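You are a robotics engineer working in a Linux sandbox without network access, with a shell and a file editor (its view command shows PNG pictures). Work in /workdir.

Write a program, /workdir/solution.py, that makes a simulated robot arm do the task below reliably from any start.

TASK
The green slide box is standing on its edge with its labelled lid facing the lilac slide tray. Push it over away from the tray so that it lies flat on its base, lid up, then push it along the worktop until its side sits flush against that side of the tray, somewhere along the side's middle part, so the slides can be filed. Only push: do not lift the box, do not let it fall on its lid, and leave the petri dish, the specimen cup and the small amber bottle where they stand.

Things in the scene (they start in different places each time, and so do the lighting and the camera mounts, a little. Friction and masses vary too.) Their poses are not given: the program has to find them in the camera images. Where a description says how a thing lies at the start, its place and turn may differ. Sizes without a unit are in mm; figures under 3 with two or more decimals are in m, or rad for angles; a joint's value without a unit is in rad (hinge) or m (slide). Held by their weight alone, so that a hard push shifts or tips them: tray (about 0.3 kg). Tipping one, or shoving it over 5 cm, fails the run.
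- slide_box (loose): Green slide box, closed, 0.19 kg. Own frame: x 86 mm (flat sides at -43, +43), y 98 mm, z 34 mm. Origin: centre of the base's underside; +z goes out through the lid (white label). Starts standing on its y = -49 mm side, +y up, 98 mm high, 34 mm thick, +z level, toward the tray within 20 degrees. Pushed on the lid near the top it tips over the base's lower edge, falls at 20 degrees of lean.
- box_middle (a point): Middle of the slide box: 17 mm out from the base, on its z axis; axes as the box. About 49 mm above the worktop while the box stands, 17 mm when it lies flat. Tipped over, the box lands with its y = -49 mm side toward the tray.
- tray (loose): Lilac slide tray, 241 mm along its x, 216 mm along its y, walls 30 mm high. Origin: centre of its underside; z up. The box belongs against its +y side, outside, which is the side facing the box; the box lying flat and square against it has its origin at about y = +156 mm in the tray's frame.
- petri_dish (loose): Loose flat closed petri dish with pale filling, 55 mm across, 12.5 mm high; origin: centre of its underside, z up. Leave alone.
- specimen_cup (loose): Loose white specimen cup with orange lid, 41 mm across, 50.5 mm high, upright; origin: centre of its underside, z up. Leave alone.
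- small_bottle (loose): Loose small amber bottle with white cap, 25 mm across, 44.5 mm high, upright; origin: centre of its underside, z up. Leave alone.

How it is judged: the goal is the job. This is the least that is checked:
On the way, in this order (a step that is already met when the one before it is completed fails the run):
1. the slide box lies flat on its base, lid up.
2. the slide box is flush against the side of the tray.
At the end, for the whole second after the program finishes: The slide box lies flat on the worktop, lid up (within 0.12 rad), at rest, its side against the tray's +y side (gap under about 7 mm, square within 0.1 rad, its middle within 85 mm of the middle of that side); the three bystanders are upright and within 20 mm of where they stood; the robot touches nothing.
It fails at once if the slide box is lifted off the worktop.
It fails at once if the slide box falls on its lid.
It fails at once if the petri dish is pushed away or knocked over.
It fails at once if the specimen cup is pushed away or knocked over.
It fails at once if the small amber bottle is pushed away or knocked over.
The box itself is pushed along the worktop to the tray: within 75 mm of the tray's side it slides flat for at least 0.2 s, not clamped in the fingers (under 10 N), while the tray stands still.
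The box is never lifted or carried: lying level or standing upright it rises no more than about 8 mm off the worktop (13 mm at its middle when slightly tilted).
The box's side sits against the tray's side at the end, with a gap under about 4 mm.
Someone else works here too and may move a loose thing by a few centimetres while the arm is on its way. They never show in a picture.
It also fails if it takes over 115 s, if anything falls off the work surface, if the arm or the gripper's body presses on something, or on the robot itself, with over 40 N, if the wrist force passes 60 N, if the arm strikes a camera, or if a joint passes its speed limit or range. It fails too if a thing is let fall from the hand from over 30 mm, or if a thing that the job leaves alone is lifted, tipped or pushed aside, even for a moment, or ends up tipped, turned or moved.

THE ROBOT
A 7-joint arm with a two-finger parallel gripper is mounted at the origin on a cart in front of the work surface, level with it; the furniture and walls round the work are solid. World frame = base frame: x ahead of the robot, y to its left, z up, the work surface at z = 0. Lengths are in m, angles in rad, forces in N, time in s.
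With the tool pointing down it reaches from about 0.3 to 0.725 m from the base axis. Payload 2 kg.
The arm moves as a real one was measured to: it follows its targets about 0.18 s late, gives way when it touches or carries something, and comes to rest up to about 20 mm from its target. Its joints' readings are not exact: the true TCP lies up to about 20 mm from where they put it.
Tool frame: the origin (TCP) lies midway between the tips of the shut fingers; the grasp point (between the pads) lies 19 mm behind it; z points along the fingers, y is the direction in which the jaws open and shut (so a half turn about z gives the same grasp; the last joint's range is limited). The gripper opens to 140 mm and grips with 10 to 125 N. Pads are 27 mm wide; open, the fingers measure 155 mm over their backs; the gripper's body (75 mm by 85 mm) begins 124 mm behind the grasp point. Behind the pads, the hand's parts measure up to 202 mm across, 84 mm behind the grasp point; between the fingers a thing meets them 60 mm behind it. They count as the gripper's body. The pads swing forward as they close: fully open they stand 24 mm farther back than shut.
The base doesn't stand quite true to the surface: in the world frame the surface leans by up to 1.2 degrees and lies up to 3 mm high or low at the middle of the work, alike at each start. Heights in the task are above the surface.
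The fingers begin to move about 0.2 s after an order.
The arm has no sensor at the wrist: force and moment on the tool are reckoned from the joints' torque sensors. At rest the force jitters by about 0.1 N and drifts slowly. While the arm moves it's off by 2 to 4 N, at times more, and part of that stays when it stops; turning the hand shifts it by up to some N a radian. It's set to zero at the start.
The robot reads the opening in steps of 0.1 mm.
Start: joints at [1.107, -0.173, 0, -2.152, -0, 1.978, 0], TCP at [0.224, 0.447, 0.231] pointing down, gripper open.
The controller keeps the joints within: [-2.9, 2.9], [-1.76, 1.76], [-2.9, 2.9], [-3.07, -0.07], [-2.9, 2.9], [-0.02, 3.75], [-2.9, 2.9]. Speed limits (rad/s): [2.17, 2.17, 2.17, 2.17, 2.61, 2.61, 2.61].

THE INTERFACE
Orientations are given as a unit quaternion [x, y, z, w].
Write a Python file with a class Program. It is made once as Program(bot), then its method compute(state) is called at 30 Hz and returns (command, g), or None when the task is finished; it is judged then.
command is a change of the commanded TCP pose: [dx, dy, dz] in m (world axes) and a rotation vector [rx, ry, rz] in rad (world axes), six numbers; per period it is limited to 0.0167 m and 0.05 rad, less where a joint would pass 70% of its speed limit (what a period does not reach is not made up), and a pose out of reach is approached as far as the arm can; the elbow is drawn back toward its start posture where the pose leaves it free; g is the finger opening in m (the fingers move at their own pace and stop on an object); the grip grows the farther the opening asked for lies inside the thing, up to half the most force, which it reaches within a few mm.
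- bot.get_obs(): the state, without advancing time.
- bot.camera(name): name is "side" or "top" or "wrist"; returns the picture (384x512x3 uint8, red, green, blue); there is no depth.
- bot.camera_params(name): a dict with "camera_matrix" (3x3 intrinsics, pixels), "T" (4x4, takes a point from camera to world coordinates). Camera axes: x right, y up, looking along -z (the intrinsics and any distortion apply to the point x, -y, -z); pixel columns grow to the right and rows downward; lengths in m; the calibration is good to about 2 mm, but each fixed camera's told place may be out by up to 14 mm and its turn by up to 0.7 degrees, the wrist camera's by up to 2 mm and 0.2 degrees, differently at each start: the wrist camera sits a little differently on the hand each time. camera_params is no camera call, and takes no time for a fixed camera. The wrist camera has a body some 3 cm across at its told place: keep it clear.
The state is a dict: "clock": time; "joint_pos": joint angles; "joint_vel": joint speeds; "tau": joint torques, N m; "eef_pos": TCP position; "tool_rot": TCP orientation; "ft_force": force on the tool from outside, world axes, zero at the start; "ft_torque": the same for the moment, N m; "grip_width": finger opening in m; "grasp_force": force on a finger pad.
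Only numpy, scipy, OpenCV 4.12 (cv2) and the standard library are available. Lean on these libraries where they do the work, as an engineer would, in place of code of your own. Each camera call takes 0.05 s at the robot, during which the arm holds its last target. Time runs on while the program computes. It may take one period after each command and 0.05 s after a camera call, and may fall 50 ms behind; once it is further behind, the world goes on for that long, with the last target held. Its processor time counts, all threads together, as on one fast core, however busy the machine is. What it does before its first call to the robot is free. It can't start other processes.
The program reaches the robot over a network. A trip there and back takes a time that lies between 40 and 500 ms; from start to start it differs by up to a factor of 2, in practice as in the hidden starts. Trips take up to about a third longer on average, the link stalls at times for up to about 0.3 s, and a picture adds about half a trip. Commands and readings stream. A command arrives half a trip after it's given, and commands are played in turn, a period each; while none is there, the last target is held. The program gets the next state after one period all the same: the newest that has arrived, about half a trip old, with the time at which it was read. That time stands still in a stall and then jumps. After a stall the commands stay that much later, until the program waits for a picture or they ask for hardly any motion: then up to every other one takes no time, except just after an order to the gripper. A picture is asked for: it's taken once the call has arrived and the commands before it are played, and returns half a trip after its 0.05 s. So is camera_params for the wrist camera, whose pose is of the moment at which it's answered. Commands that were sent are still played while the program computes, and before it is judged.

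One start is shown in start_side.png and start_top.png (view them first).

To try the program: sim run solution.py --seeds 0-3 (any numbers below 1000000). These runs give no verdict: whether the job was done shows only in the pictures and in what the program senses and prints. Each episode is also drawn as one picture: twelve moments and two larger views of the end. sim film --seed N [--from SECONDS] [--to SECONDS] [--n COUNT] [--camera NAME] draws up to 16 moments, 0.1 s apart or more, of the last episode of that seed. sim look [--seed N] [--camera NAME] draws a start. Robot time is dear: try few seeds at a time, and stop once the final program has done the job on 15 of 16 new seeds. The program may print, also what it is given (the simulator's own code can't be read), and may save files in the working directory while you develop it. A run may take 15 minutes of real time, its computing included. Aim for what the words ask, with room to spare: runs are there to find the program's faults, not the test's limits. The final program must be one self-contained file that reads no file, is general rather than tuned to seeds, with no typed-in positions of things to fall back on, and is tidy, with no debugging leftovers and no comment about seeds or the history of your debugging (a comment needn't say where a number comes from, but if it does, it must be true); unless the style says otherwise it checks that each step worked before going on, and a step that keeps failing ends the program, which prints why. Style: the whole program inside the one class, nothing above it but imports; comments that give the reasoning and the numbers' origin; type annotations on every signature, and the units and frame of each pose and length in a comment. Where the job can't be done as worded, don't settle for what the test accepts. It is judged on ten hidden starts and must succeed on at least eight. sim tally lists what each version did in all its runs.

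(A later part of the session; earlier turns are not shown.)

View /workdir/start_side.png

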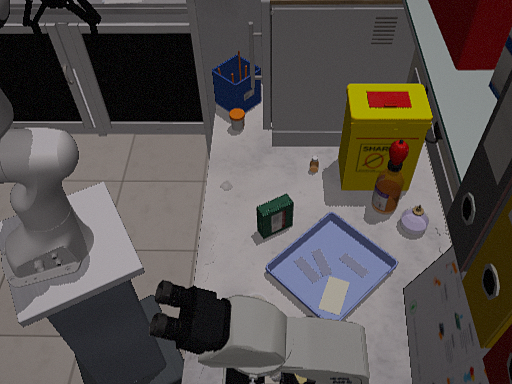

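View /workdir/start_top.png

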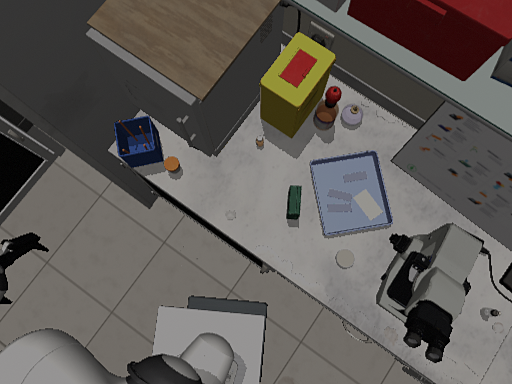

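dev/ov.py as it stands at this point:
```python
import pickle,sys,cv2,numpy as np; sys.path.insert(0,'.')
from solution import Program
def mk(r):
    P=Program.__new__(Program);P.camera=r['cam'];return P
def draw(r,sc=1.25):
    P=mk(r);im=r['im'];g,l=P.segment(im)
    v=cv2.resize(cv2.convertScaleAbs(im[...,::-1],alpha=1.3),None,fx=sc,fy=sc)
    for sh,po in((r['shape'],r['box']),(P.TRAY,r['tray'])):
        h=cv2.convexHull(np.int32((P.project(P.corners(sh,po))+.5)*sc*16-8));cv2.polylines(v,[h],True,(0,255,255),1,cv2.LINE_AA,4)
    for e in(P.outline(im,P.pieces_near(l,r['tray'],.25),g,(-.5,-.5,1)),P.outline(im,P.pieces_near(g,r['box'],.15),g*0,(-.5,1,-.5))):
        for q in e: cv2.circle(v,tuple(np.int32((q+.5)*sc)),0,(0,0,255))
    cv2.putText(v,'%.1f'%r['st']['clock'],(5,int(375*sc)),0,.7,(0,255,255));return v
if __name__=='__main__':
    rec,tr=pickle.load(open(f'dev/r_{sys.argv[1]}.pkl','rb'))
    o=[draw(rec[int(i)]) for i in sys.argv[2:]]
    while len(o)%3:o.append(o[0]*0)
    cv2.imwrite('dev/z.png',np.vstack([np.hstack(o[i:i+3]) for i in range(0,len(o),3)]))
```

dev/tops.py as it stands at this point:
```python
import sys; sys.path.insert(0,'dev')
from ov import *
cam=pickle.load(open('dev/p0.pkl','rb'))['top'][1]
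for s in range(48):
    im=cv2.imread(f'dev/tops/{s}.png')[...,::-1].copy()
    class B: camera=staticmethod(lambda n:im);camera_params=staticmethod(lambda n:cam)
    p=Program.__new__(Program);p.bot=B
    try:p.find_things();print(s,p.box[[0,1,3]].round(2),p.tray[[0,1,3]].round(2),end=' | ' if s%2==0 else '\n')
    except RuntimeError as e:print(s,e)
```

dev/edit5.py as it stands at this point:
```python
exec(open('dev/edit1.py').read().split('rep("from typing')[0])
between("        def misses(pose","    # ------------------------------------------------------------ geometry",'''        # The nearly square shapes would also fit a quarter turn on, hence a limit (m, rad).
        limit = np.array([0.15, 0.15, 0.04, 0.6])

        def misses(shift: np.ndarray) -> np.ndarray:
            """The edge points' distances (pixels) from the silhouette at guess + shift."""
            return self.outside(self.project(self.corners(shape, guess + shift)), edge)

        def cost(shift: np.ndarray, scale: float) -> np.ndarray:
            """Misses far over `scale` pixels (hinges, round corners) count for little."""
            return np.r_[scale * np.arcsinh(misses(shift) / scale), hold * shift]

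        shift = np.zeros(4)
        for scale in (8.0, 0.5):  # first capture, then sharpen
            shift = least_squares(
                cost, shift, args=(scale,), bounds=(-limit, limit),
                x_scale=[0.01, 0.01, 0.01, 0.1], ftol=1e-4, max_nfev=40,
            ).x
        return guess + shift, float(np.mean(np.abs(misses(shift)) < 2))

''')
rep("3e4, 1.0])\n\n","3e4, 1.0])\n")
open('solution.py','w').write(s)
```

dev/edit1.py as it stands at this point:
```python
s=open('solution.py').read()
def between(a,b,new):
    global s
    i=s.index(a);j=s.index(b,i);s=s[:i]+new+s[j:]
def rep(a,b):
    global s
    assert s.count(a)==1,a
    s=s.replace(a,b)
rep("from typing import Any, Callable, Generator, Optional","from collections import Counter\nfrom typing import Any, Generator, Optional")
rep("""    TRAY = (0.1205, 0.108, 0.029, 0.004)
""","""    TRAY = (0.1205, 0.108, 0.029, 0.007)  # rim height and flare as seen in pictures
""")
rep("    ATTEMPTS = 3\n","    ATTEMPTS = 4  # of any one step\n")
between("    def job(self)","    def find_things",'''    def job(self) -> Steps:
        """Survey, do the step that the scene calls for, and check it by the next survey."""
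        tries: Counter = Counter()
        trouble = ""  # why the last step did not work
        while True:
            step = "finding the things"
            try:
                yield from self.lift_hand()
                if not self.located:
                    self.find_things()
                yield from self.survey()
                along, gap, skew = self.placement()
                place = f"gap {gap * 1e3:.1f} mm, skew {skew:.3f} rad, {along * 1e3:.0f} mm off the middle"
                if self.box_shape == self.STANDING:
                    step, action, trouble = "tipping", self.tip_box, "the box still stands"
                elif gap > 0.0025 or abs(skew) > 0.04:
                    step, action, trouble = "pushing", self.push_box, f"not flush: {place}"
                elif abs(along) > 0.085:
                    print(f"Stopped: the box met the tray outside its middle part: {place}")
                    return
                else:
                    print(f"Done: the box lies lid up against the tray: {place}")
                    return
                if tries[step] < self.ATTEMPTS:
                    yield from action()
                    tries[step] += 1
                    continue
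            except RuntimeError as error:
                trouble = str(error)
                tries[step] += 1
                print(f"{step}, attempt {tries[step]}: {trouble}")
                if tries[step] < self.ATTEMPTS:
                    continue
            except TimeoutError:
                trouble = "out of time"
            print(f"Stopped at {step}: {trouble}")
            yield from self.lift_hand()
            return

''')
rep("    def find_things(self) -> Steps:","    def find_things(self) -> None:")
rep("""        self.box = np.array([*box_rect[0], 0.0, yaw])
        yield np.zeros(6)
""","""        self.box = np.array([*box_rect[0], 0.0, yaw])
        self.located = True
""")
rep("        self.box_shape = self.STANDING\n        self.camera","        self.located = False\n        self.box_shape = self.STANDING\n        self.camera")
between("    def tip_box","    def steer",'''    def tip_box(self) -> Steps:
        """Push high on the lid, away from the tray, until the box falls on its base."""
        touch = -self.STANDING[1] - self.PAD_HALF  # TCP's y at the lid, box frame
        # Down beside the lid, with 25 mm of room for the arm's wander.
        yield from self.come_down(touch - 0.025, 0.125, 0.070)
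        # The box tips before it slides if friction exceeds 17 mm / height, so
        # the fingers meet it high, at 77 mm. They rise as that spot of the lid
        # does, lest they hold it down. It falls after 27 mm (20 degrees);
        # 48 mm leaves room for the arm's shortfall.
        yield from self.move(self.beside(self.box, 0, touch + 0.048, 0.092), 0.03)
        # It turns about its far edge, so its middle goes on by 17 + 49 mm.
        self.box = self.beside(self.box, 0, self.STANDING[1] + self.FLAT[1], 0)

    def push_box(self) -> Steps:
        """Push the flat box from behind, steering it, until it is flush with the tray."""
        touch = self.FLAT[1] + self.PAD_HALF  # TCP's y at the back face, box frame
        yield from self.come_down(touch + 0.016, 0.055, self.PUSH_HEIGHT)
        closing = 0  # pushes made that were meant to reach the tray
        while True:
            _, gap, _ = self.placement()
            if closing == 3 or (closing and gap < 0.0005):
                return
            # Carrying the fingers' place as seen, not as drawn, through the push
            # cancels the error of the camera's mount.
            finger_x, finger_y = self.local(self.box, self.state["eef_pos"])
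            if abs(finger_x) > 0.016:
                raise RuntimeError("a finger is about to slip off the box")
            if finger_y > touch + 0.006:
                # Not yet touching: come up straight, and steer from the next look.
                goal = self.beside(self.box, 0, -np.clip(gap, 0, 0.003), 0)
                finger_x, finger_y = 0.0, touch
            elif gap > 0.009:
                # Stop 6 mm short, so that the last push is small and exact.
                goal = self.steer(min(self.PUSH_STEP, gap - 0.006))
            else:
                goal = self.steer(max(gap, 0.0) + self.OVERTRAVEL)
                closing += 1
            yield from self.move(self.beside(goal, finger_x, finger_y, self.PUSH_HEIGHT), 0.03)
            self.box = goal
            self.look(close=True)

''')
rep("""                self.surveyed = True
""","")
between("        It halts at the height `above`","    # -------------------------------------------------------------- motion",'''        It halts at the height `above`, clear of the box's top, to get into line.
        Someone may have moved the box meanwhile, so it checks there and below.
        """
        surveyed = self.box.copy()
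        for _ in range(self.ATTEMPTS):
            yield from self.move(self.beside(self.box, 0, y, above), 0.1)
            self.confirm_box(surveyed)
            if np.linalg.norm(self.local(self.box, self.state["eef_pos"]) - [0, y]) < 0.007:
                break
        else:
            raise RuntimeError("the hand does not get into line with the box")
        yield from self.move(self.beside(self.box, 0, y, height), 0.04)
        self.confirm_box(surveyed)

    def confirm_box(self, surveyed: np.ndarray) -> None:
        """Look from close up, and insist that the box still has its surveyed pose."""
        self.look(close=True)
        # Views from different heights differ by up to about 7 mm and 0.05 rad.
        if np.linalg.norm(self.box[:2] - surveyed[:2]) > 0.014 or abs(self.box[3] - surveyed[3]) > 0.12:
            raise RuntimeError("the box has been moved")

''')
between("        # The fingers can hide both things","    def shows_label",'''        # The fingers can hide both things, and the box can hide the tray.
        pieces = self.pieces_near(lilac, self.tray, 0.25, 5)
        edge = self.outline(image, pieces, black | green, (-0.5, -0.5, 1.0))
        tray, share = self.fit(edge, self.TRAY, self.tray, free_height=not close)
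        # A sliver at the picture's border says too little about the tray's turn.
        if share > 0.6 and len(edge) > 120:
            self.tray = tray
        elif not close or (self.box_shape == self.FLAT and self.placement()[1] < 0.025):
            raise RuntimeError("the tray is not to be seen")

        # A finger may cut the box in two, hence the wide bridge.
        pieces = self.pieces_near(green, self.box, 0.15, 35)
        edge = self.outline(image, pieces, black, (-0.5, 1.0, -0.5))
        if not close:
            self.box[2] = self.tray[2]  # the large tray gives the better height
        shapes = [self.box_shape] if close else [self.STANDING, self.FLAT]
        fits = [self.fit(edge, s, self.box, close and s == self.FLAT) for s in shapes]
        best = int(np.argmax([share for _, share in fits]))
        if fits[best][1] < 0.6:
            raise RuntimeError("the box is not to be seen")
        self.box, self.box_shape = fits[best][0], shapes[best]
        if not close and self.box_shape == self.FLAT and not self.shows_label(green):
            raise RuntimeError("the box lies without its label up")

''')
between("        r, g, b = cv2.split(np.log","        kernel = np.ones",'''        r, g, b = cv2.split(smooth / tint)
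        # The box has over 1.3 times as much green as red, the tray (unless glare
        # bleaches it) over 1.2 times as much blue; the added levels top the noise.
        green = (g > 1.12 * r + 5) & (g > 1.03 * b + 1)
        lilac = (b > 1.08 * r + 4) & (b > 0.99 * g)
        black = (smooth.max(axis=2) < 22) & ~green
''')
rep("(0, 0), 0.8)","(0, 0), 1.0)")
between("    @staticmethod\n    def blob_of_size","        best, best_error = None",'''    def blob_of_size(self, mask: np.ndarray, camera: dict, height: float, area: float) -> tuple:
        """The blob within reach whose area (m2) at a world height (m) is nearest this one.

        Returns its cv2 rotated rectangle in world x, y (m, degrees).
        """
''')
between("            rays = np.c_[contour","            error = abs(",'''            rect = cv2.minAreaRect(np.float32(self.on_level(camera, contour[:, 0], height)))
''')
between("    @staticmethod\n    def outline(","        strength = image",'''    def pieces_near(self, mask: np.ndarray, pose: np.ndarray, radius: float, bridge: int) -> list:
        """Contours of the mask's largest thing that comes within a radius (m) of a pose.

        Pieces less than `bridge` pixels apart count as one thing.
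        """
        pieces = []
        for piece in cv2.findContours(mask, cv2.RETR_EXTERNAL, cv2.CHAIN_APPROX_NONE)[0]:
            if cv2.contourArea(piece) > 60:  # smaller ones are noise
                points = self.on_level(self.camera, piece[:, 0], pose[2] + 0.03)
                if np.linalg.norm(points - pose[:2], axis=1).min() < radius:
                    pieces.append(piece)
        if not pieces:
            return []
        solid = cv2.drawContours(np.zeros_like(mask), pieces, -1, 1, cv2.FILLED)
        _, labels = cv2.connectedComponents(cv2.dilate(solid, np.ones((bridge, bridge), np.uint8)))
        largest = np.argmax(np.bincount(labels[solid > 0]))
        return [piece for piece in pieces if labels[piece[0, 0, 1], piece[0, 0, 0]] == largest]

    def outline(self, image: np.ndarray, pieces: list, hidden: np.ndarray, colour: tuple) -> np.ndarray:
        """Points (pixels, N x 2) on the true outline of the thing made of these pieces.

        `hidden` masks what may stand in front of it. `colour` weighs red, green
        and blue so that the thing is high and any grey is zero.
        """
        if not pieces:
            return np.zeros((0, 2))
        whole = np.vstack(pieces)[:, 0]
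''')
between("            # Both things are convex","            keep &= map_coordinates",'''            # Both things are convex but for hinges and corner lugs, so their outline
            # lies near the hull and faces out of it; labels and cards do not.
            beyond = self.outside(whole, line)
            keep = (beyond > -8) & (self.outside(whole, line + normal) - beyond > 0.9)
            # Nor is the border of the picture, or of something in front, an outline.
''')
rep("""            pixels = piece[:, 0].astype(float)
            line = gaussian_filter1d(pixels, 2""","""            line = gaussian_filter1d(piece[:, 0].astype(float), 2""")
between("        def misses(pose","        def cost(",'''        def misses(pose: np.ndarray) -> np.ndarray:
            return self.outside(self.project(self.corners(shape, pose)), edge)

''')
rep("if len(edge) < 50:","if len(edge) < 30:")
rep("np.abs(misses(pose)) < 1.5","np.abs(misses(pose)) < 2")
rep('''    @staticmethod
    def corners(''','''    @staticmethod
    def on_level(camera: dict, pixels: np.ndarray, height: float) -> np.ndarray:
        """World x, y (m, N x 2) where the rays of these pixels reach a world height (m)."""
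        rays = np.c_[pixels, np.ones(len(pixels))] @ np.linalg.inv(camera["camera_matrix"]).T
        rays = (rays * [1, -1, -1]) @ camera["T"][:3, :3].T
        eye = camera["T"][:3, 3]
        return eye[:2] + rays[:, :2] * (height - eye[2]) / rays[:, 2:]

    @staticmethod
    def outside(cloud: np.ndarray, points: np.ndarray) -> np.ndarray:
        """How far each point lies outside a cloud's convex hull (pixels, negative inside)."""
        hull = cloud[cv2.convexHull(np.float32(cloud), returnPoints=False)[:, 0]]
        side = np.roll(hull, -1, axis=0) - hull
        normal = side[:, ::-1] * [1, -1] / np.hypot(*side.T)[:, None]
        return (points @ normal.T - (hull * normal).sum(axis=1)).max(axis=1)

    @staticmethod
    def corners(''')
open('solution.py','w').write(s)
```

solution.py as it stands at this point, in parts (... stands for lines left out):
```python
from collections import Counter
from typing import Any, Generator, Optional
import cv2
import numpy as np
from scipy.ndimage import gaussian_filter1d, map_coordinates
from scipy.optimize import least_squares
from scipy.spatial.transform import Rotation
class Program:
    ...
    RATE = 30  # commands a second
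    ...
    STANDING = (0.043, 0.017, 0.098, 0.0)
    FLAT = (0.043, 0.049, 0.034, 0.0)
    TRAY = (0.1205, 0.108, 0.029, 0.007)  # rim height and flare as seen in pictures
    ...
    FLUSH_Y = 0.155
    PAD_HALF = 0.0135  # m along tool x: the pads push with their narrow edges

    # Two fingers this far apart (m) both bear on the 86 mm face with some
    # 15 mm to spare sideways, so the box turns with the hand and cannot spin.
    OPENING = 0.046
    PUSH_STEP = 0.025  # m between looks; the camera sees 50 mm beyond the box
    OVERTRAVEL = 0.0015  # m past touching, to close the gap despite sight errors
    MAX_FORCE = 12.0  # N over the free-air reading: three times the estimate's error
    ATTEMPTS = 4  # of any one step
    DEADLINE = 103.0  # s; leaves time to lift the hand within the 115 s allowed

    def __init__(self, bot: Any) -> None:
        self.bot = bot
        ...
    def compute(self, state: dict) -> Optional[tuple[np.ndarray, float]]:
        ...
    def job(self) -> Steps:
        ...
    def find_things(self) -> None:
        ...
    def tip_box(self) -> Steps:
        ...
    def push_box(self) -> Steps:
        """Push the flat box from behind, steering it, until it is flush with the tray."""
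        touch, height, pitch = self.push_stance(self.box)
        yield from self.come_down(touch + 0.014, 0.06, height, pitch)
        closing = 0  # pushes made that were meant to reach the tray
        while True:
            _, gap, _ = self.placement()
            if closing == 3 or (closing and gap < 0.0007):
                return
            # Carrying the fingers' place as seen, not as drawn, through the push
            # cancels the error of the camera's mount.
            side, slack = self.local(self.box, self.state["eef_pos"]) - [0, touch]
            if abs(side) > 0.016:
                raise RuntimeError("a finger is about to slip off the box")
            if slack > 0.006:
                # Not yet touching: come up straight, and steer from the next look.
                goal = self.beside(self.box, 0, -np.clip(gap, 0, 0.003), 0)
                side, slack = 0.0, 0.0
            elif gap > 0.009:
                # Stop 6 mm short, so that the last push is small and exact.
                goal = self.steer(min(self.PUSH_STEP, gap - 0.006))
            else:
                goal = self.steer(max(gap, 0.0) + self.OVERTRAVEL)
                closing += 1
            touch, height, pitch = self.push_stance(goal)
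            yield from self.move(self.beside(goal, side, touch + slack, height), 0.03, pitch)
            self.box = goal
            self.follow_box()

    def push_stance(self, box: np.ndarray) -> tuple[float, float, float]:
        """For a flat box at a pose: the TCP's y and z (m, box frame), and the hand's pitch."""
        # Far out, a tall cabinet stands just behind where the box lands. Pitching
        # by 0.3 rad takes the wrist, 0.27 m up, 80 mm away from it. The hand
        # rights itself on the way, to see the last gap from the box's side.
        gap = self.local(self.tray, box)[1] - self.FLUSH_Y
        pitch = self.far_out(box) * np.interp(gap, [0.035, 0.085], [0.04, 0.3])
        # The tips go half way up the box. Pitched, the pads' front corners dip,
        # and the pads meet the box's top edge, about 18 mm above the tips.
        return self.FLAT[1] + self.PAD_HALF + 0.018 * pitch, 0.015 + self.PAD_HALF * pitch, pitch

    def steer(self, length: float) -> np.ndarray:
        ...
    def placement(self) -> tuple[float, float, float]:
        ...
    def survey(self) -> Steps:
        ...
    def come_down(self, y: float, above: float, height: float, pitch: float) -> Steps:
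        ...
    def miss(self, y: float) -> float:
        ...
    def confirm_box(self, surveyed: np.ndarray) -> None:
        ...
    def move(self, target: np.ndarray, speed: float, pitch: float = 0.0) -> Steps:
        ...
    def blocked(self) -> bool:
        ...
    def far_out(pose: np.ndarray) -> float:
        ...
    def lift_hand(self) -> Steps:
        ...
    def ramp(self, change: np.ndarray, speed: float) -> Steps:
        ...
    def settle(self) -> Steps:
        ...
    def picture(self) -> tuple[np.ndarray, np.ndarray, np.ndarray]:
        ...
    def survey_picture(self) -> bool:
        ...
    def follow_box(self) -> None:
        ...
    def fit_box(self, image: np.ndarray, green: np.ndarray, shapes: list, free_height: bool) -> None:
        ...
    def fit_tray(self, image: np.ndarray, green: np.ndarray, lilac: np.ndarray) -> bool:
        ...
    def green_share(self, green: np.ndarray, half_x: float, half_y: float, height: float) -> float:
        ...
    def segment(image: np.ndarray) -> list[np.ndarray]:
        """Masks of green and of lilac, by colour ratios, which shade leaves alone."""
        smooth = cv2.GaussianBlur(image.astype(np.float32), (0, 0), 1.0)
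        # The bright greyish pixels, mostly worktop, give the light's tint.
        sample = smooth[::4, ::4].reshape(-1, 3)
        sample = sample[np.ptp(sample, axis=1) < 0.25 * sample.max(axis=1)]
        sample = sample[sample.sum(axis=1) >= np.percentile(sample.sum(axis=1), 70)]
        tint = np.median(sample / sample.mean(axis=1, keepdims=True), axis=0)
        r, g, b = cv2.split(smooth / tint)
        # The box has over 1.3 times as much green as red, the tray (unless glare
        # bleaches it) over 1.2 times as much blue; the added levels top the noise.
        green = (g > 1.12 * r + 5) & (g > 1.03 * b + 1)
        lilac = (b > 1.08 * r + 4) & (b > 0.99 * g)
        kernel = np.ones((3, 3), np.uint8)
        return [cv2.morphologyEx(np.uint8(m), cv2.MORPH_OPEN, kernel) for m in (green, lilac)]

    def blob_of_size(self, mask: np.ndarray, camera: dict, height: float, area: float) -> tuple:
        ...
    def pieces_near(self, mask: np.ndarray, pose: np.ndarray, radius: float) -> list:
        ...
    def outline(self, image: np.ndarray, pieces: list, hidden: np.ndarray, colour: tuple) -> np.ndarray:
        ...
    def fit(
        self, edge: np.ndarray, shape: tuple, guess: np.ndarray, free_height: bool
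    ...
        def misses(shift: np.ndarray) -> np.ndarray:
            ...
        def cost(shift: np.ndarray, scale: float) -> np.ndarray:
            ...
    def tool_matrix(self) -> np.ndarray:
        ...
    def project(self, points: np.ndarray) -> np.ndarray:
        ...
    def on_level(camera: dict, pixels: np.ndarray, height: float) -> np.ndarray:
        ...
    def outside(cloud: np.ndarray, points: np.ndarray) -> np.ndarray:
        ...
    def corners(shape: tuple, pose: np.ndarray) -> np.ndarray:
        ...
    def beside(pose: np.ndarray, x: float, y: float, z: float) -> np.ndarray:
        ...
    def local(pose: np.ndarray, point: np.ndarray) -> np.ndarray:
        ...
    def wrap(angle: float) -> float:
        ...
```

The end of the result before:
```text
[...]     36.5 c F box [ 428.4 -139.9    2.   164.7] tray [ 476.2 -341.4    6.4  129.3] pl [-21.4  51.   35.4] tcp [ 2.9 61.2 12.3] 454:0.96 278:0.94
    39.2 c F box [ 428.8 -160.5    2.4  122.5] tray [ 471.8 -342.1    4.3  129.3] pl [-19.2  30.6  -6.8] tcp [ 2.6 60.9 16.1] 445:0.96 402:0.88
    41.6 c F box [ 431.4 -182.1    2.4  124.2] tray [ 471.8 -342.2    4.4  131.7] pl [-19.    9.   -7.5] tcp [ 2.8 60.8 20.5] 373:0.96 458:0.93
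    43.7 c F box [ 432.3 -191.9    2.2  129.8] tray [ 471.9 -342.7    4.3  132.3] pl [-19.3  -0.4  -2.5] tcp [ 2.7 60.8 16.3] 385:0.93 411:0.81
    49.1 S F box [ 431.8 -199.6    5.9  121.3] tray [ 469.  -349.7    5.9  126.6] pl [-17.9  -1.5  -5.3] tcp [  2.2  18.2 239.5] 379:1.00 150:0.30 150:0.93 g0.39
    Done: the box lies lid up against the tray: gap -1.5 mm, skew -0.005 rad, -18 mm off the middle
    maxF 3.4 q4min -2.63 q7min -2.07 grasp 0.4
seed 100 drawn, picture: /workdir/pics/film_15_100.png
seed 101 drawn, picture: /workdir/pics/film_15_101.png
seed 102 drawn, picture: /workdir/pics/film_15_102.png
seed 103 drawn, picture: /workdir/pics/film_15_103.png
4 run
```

```bash
cd /workdir; cat > dev/v6.py <<'E'
import sys; sys.path.insert(0,'dev')
from ov import *
o=[]
for f,k in(('214878',0),('214878',1),('214878',12),('214878',14),('200446',8)):
    r=pickle.load(open(f'dev/r_{f}.pkl','rb'))[0][k];p=mk(r);g,l=p.segment(r['im'])
    c=p.project(p.corners(r['shape'],r['box'])).mean(0).astype(int);x,y=c[0]-80,max(c[1]-80,0)
    v=draw(r,2.5)[int(y*2.5):int(y*2.5)+400,int(x*2.5):int(x*2.5)+400];m=cv2.resize((np.dstack([l,g,0*g])*255)[y:y+160,x:x+160],(400,400),interpolation=0)
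    a=cv2.resize(r['im'][y:y+160,x:x+160,::-1],(400,400))
    o.append(np.vstack([a,v,m]))
    print(cv2.blur(r['im'],(5,5))[c[1],c[0]-45:c[0]+46:6].tolist())
cv2.imwrite('dev/z.png',np.hstack(o))
E
python3 dev/v6.py
```

View /workdir/dev/z.png

```text
[[186, 188, 186], [160, 161, 160], [103, 106, 105], [72, 86, 80], [70, 85, 78], [65, 82, 74], [64, 81, 73], [63, 80, 72], [61, 79, 70], [61, 79, 70], [61, 79, 70], [60, 78, 69], [60, 78, 68], [65, 81, 73], [132, 133, 132], [130, 131, 129]]
[[132, 134, 133], [122, 124, 123], [109, 111, 110], [70, 83, 77], [66, 83, 75], [64, 81, 73], [62, 80, 72], [61, 80, 71], [62, 80, 72], [62, 80, 72], [61, 79, 70], [65, 82, 74], [63, 81, 72], [69, 82, 75], [130, 131, 129], [130, 130, 128]]
[[68, 84, 76], [67, 82, 74], [65, 83, 73], [67, 77, 69], [107, 85, 84], [115, 97, 95], [154, 155, 152], [152, 153, 150], [151, 152, 148], [151, 152, 149], [157, 158, 155], [159, 160, 157], [140, 144, 140], [60, 78, 68], [61, 80, 70], [63, 80, 71]]
Traceback (most recent call last):
  File "/workdir/dev/v6.py", line 5, in <module>
    r=pickle.load(open(f'dev/r_{f}.pkl','rb'))[0][k];p=mk(r);g,l=p.segment(r['im'])
      ~~~~~~~~~~~~~~~~~~~~~~~~~~~~~~~~~~~~~~~~~~~^^^
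IndexError: list index out of range
```

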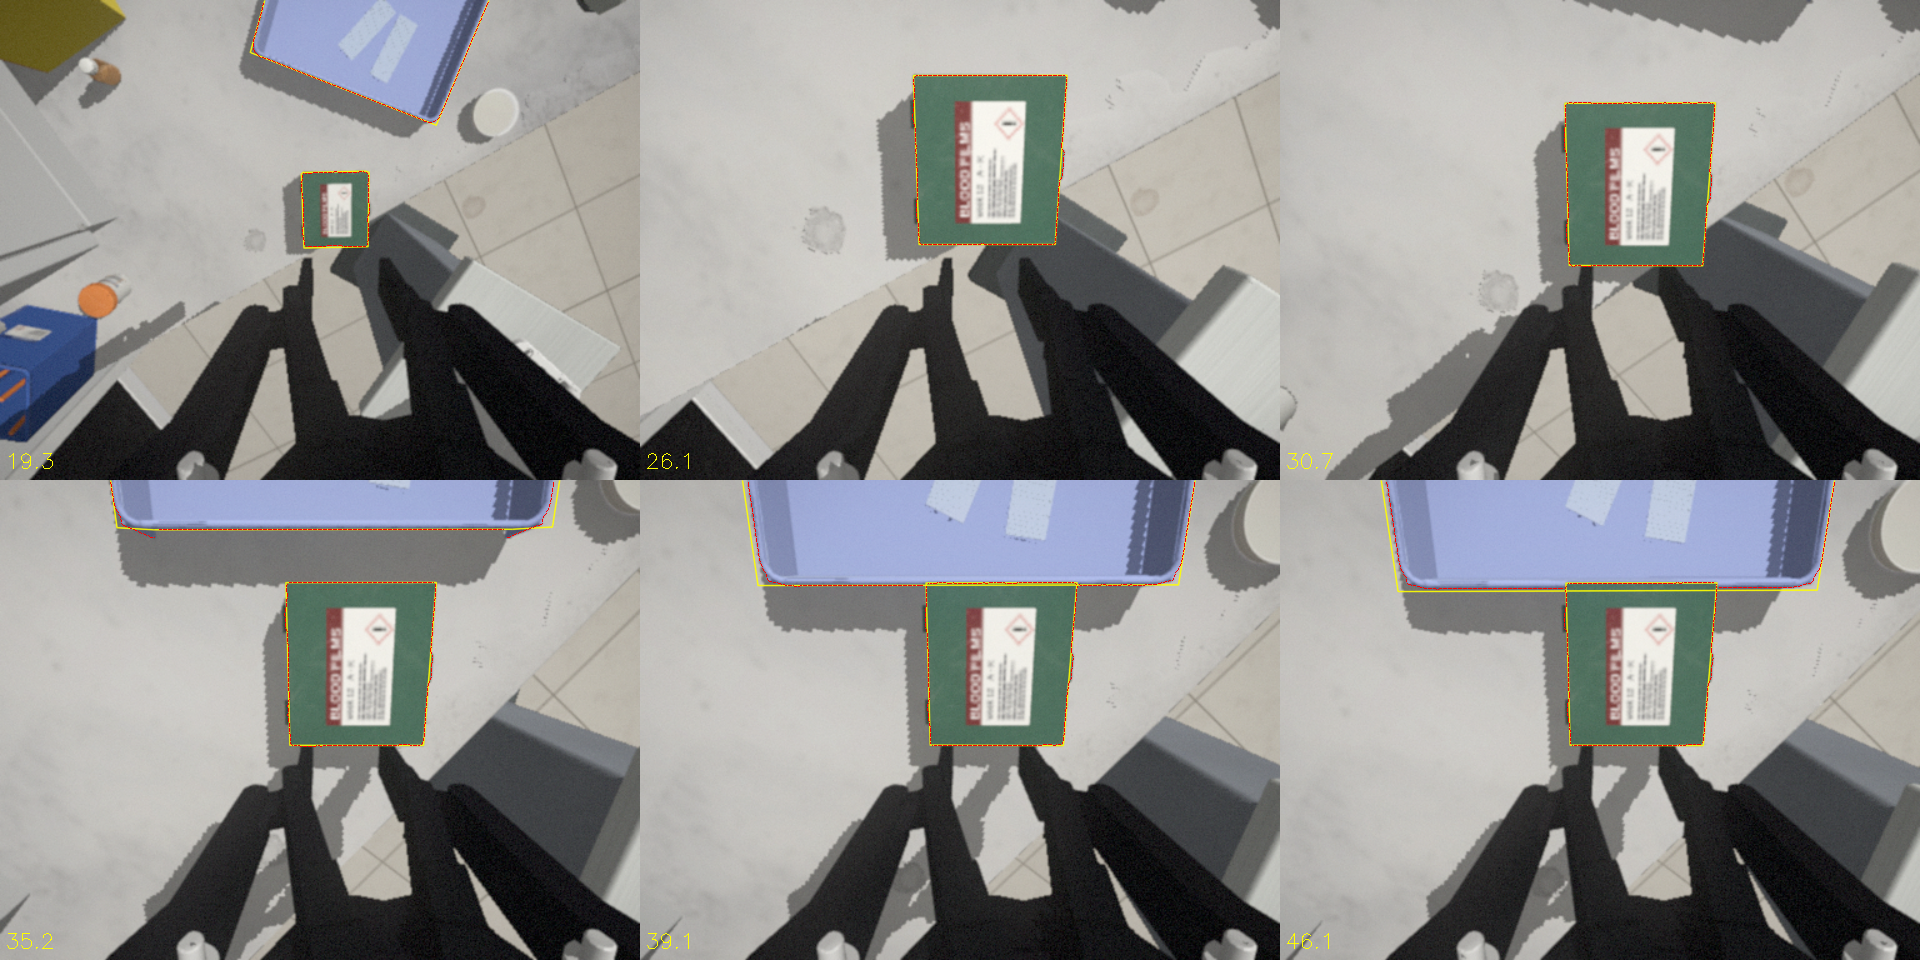

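```bash
cd /workdir; sed -i "s/('214878',14)/('214878',13)/" dev/v6.py; python3 dev/v6.py
```

View /workdir/dev/z.png

```text
[[186, 188, 186], [160, 161, 160], [103, 106, 105], [72, 86, 80], [70, 85, 78], [65, 82, 74], [64, 81, 73], [63, 80, 72], [61, 79, 70], [61, 79, 70], [61, 79, 70], [60, 78, 69], [60, 78, 68], [65, 81, 73], [132, 133, 132], [130, 131, 129]]
[[132, 134, 133], [122, 124, 123], [109, 111, 110], [70, 83, 77], [66, 83, 75], [64, 81, 73], [62, 80, 72], [61, 80, 71], [62, 80, 72], [62, 80, 72], [61, 79, 70], [65, 82, 74], [63, 81, 72], [69, 82, 75], [130, 131, 129], [130, 130, 128]]
[[68, 84, 76], [67, 82, 74], [65, 83, 73], [67, 77, 69], [107, 85, 84], [115, 97, 95], [154, 155, 152], [152, 153, 150], [151, 152, 148], [151, 152, 149], [157, 158, 155], [159, 160, 157], [140, 144, 140], [60, 78, 68], [61, 80, 70], [63, 80, 71]]
[[187, 189, 188], [187, 188, 187], [186, 187, 186], [151, 154, 152], [72, 86, 81], [71, 86, 80], [107, 89, 90], [152, 152, 150], [176, 178, 177], [192, 194, 194], [85, 98, 92], [66, 83, 75], [70, 84, 77], [127, 128, 128], [127, 129, 128], [125, 126, 126]]
[[70, 93, 77], [69, 92, 77], [66, 90, 74], [110, 70, 66], [140, 119, 115], [101, 94, 89], [112, 111, 104], [112, 111, 104], [99, 97, 92], [112, 110, 104], [112, 110, 104], [111, 109, 103], [99, 98, 92], [43, 53, 45], [44, 54, 46], [43, 52, 44]]
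```

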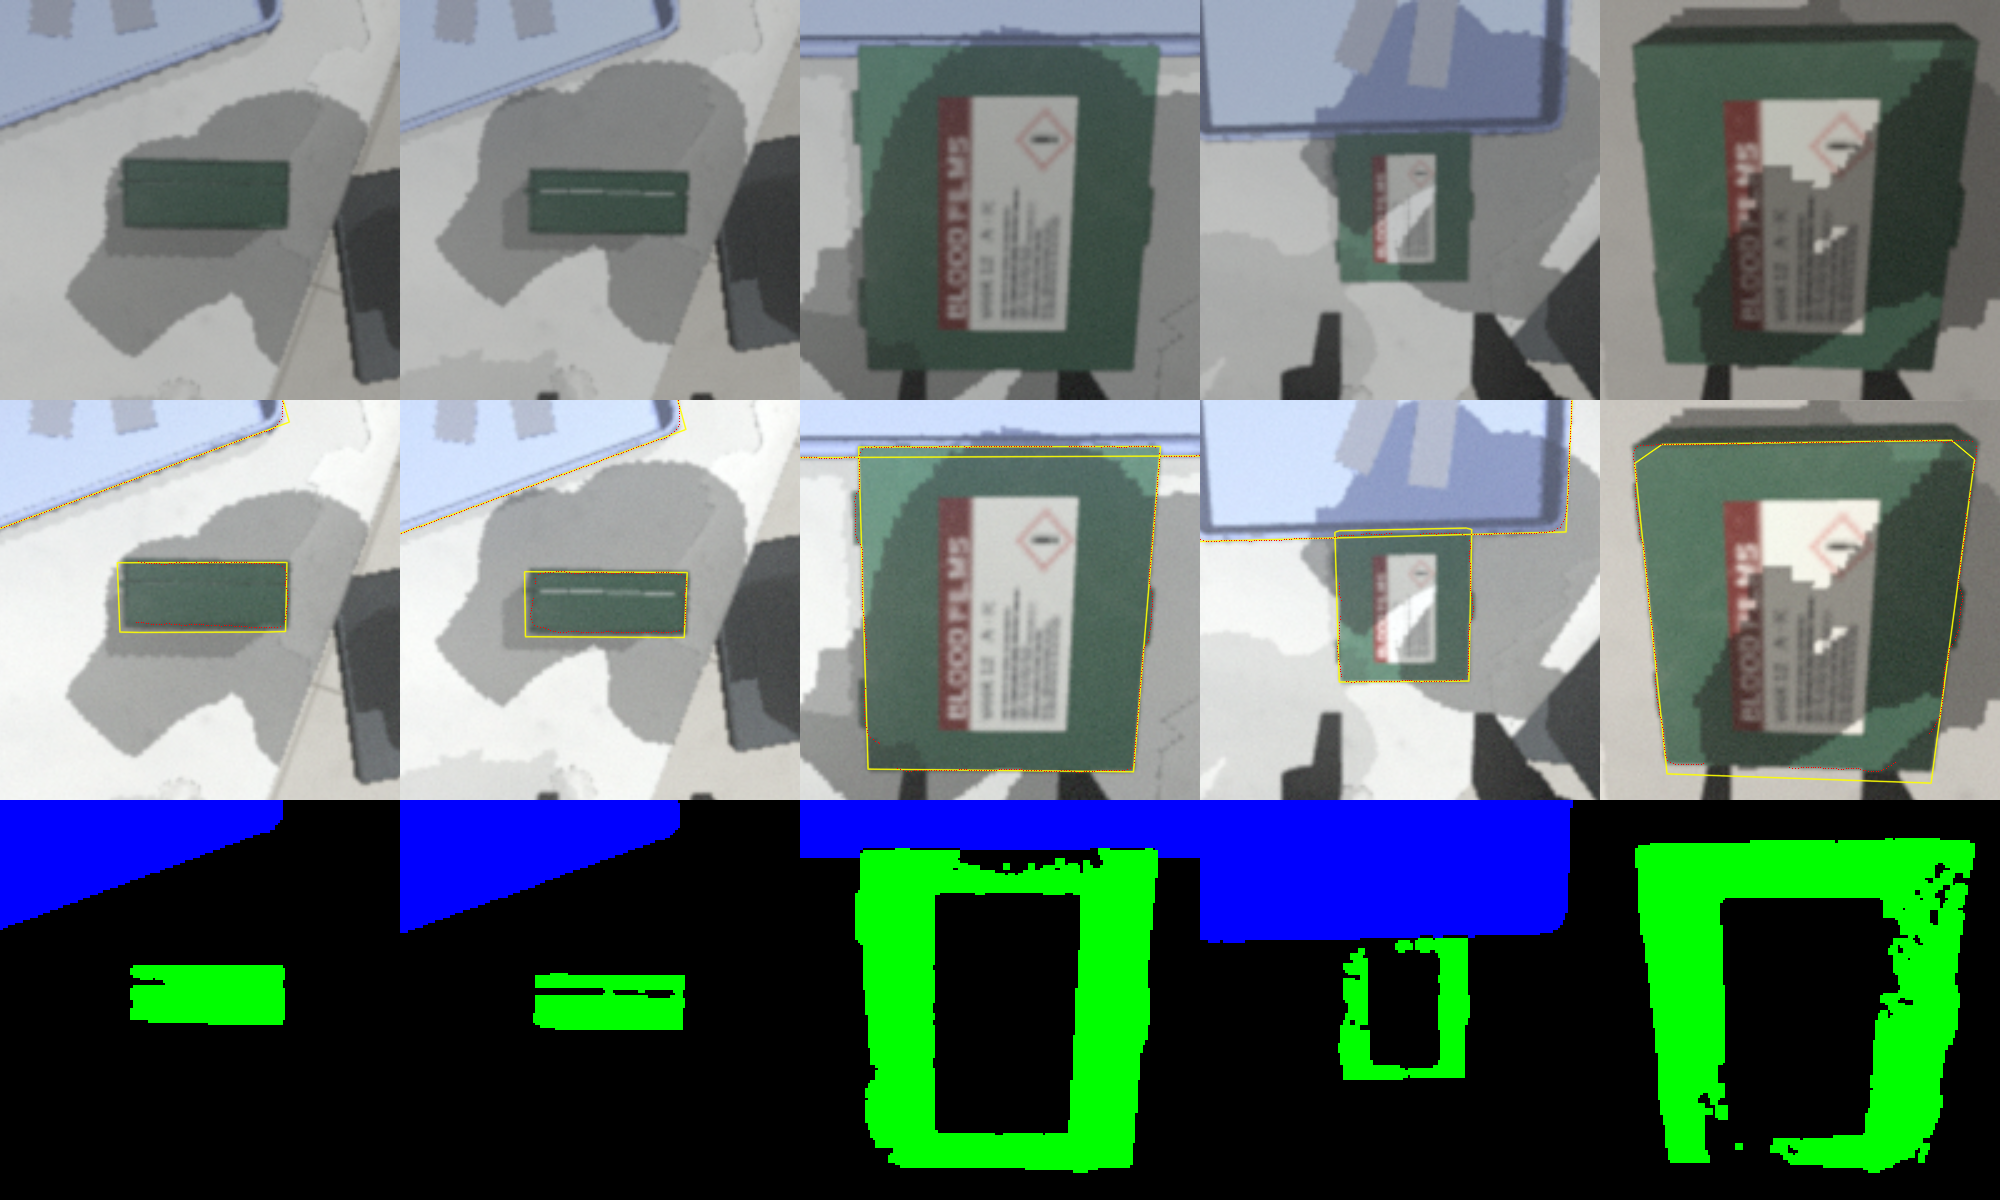

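```bash
cd /workdir; cat > dev/edit6.py <<'E'
exec(open('dev/edit1.py').read().split('rep("from typing')[0])
between("        # The box has over 1.3","        lilac = (b >",'''        # Shade and glare can leave the box only some 10 levels greener than red, so
        # these margins just top the noise and the tint's error. Yellows lack blue.
        green = (g > 1.04 * r + 4) & (g > 1.015 * b + 1) & (b > 0.95 * r - 2)
''')
rep("(0, 0), 1.0)","(0, 0), 1.2)")
rep("Masks of green and of lilac, by colour ratios, which shade leaves alone.","Masks of green and of lilac, by hue alone, so that shadows do not count.")
between("            elif gap > 0.009:","            else:\n                goal = self.steer(max",'''            elif gap > 0.0045:
                # A push may run some mm over, so they shrink as the tray comes near.
                goal = self.steer(min(self.PUSH_STEP, 0.7 * gap, gap - 0.0025))
''')
rep("OVERTRAVEL = 0.0015","OVERTRAVEL = 0.001")
rep("[0.035, 0.085]","[0.035, 0.105]")
open('solution.py','w').write(s)
E
python3 dev/edit6.py; python3 dev/tops.py > dev/t2.txt; head -30 dev/t2.txt | cut -c1-100; sed -i "s/^for f,k in/for f,k in/; s/v=draw(r,2.5)/q=rep(r,0,0);r['box']=q.box;v=draw(r,2.5)/" dev/v6.py; sed -i '2a exec(open("dev/stress.py").read().split("n=bad")[0])' dev/v6.py; python3 dev/v6.py >/dev/null
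cat > dev/re.py.txt <<'E'
exec(open("dev/stress.py").read().split("n=bad")[0])
F=Program.fit;log=[]
def fit(s,*a,**k):
    r=F(s,*a,**k);log.append('%d:%.2f'%(len(a[0]),r[1]));return r
Program.fit=fit
for f in sys.argv[1:]:
    print(f)
    for k,r in enumerate(pickle.load(open(f'dev/r_{f}.pkl','rb'))[0]):
        if r['kind']=='k':continue
        log.clear();a=rep(r,0,0);print(r['kind'],*log,a.err,'d%.1f'%(1e3*abs(a.box-r['box'])[:3].max()),end='| ')
    print()
E
python3 dev/re.py.txt 214878 200446 240244 207354 215593 237883 198577; python3 dev/stress.py 214878 200446
```

View /workdir/dev/z.png

```text
0 [ 0.45 -0.17  0.45] [ 0.51 -0.37  0.34] | 1 [ 0.53 -0.11  0.27] [ 0.62 -0.28  0.34]
2 [ 0.49 -0.18  0.06] [ 0.57 -0.37  0.34] | 3 [ 0.42 -0.14 -0.07] [ 0.51 -0.33  0.21]
4 [ 0.48 -0.19 -0.13] [ 0.51 -0.39  0.09] | 5 [ 0.5  -0.23 -0.03] [ 0.6  -0.41  0.36]
6 [ 0.47 -0.11 -0.01] [ 0.48 -0.31  0.1 ] | 7 [ 0.55 -0.03  0.31] [ 0.59 -0.24  0.08]
8 [ 0.49 -0.19  0.27] [ 0.55 -0.37  0.36] | 9 [ 0.54 -0.15  0.48] [ 0.57 -0.36  0.19]
10 [ 0.5  -0.12  0.33] [ 0.57 -0.31  0.22] | 11 [ 0.47 -0.14  6.01] [ 0.51 -0.36  6.27]
12 [ 0.56 -0.15 -0.23] [ 0.59 -0.34  0.03] | 13 [ 0.46 -0.13 -0.26] [ 0.53 -0.35  0.1 ]
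14 [ 0.5  -0.17  0.44] [ 0.56 -0.37  0.3 ] | 15 [ 0.48 -0.06  0.42] [ 0.54 -0.25  0.21]
16 [ 0.51 -0.19  0.33] [ 0.53 -0.36  0.08] | 17 [ 0.56 -0.24  0.21] [ 0.61 -0.42  0.18]
18 [ 0.58 -0.16  6.27] [ 0.56 -0.36  6.25] | 19 [ 0.52 -0.08 -0.  ] [ 0.55 -0.29  0.02]
20 [ 0.42 -0.16  0.53] [ 0.47 -0.33  0.19] | 21 [ 0.49 -0.09 -0.26] [ 0.5  -0.3   0.02]
22 [ 0.46 -0.13  0.44] [ 0.52 -0.34  0.19] | 23 [ 0.53 -0.08 -0.1 ] [ 0.56 -0.29  0.1 ]
24 [ 0.51 -0.12 -0.12] [ 0.56 -0.32  0.16] | 25 [ 0.46 -0.11  0.07] [ 0.56 -0.28  0.28]
26 [ 0.54 -0.17 -0.02] [ 0.58 -0.37  0.19] | 27 [ 0.58 -0.18 -0.12] [ 0.59 -0.39  0.08]
28 [ 0.49 -0.15  0.4 ] [ 0.54 -0.34  0.08] | 29 [ 0.47 -0.19 -0.02] [ 0.52 -0.36  0.06]
30 [ 0.5  -0.18 -0.02] [ 0.54 -0.39  0.18] | 31 [ 0.57 -0.24 -0.03] [ 0.62 -0.4   0.26]
32 [ 0.51 -0.09  0.29] [ 0.54 -0.3   0.17] | 33 [ 0.52 -0.18  6.27] [ 0.52 -0.37  6.27]
34 [ 0.52 -0.17  0.52] [ 0.58 -0.37  0.24] | 35 [ 0.43 -0.15  0.62] [ 0.52 -0.31  0.35]
36 [ 0.5  -0.2   0.35] [ 0.51 -0.4   0.09] | 37 [ 0.46 -0.19 -0.02] [ 0.54 -0.37  0.25]
38 [ 0.54 -0.2   0.11] [ 0.54 -0.38  0.12] | 39 [ 0.53 -0.13 -0.01] [ 0.57 -0.34  0.11]
40 [ 0.58 -0.16  6.05] [ 0.56 -0.38  6.16] | 41 [ 0.46 -0.08  0.34] [ 0.5  -0.27  0.27]
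42 [ 0.43 -0.14  0.37] [ 0.49 -0.35  0.17] | 43 [ 0.52 -0.25  0.13] [ 0.59 -0.43  0.33]
44 [ 0.45 -0.18  0.19] [ 0.55 -0.37  0.3 ] | 45 [ 0.47 -0.16  0.36] [ 0.54 -0.36  0.3 ]
46 [ 0.59 -0.26  0.42] [ 0.61 -0.43  0.25] | 47 [ 0.52 -0.13  6.51] [ 0.49 -0.33  6.26]
214878
S 279:0.99 174:0.94 174:0.40  d1.3| S 313:0.99 165:0.99 165:0.41  d1.2| S 299:0.99 212:0.20 212:1.00  d0.5| c 392:0.94 52:0.00  d0.9| c 499:0.90 0:0.00  d0.4| c 482:0.92 31:0.00  d0.4| c 485:0.93 0:0.00  d0.4| c 484:0.92 276:0.94  d0.6| c 479:0.94 402:0.88  d0.3| c 467:0.93 458:0.93  d0.1| c 462:0.91 363:0.92  d0.1| S 361:1.00 197:0.22 197:0.91  d0.6| 
200446
S 283:0.99 173:1.00 173:0.39  d0.7| S 268:0.99 217:0.23 217:1.00  d0.1| c 427:0.93 0:0.00  d0.1| c 524:0.94 0:0.00  d0.2| c 505:0.96 0:0.00  d0.8| c 399:0.93 0:0.00  d4.0| c 416:0.93 0:0.00  d4.2| c 492:0.95 0:0.00  d0.7| c 495:0.96 434:0.88  d0.0| c 488:0.95 431:0.92  d0.0| c 477:0.95 372:0.91  d0.0| S 356:0.99 204:0.17 204:1.00  d1.0| 
240244
S 254:0.98 182:1.00 182:0.39  d0.1| S 271:0.99 219:0.19 219:1.00  d0.1| c 434:0.95 0:0.00  d0.6| c 540:0.96 0:0.00  d0.2| c 509:0.95 0:0.00  d0.1| c 499:0.95 0:0.00  d0.1| c 497:0.95 0:0.00  d0.1| c 497:0.95 207:0.96  d0.2| c 491:0.96 434:0.89  d0.1| c 487:0.95 463:0.93  d0.1| c 476:0.95 361:0.91  d0.1| S 353:0.99 216:0.16 216:1.00  d0.0| 
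207354
S 251:0.99 177:0.99 177:0.39  d0.3| S 252:0.99 217:0.20 217:1.00  d0.1| c 408:0.90 0:0.00  d0.1| c 512:0.89 0:0.00  d0.0| c 496:0.92 0:0.00  d0.1| c 493:0.94 0:0.00  d0.1| c 498:0.92 0:0.00  d0.2| c 496:0.93 0:0.00  d0.2| c 489:0.96 372:0.89  d0.1| c 484:0.96 443:0.91  d0.0| c 486:0.96 418:0.92  d0.0| c 480:0.95 364:0.90  d0.0| S 355:0.99 217:0.17 217:1.00  d0.0| 
215593
S 239:0.99 179:1.00 179:0.39  d0.3| S 254:0.99 217:0.19 217:1.00  d0.1| c 398:0.93 0:0.00  d0.1| c 498:0.91 0:0.00  d0.1| c 490:0.91 0:0.00  d0.1| c 490:0.93 0:0.00  d0.1| c 489:0.91 0:0.00  d0.2| c 485:0.91 0:0.00  d0.2| c 480:0.94 392:0.88  d0.2| c 485:0.96 462:0.93  d0.1| c 479:0.96 361:0.91  d0.1| c 479:0.96 361:0.91  d0.1| c 479:0.96 360:0.92  d0.1| c 479:0.96 359:0.92  d0.0| c 480:0.96 360:0.91  d0.0| S 353:1.00 214:0.22 214:1.00  d0.1| 
237883
S 277:0.99 175:1.00 175:0.40  d0.5| S 281:0.99 217:0.20 217:1.00  d0.2| c 393:0.99 43:0.00  d0.3| c 497:0.96 0:0.00  d0.2| c 489:0.97 0:0.00  d0.1| c 482:0.95 0:0.00  d0.1| c 482:0.95 169:0.91  d0.1| c 480:0.95 399:0.88  d0.0| c 481:0.96 403:0.92  d0.1| c 476:0.97 357:0.91  d0.0| c 475:0.98 363:0.91  d0.0| c 475:0.97 363:0.91  d0.1| c 475:0.96 363:0.91  d0.1| c 475:0.97 363:0.91  d0.0| S 350:0.99 216:0.19 216:1.00  d0.1| 
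198577
S 268:0.99 172:1.00 172:0.50  d0.4| S 242:0.99 218:0.20 218:1.00  d0.2| c 441:0.95 0:0.00  d0.4| c 534:0.95 0:0.00  d0.2| c 504:0.95 0:0.00  d0.1| c 501:0.95 0:0.00  d0.1| c 500:0.95 0:0.00  d0.1| c 497:0.95 0:0.00  d0.4| c 494:0.95 391:0.88  d0.1| c 486:0.95 456:0.92  d0.1| c 485:0.95 475:0.92  d0.1| c 478:0.95 363:0.91  d0.1| c 477:0.95 363:0.91  d0.1| c 478:0.95 364:0.91  d0.1| c 479:0.95 365:0.91  d0.0| c 477:0.95 365:0.91  d0.1| S 354:0.99 217:0.17 217:1.00  d0.0| 
214878 0 S gap 32  [ 1.  -0.5  0.4 49.1] [-0.1  0.2  0.4 -0.7] True True
214878 0 S gap 32  [  0.2  -2.   -0.  -42.9] [ 0.   0.  -0.  -0.3] True True
214878 9 c gap 51  [ 0.  -0.  -0.4 -0.4] [-35.6   0.1   0.7   0.7] True True
200446 7 c gap 107  [-0.2  3.5 -0.8 -2.2] [ 16.4  47.2   0.  173.8] False False
200446 7 c gap 107  [-0.2  3.8 -1.7  4.4] [ 38.2 -32.3   0.   37.1] False False
200446 8 c gap 82  [ 0.2  4.1 -0.8  4.4] [-49.5  -7.2   0.  131.6] False False
200446 8 c gap 82  [ 0.2  3.9 -1.1  5. ] [49.8 -4.6  0.  -0.5] False False
200446 8 c gap 82  [ 0.4  4.  -1.5  4.7] [ 24.8 -43.4   0.  -31.1] False False
200446 12 c gap -0 the tray is no longer ahead of the box [-0.  0.  0. -0.] [  46.4   23.    -0.  -185.8] True False
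144 9
```

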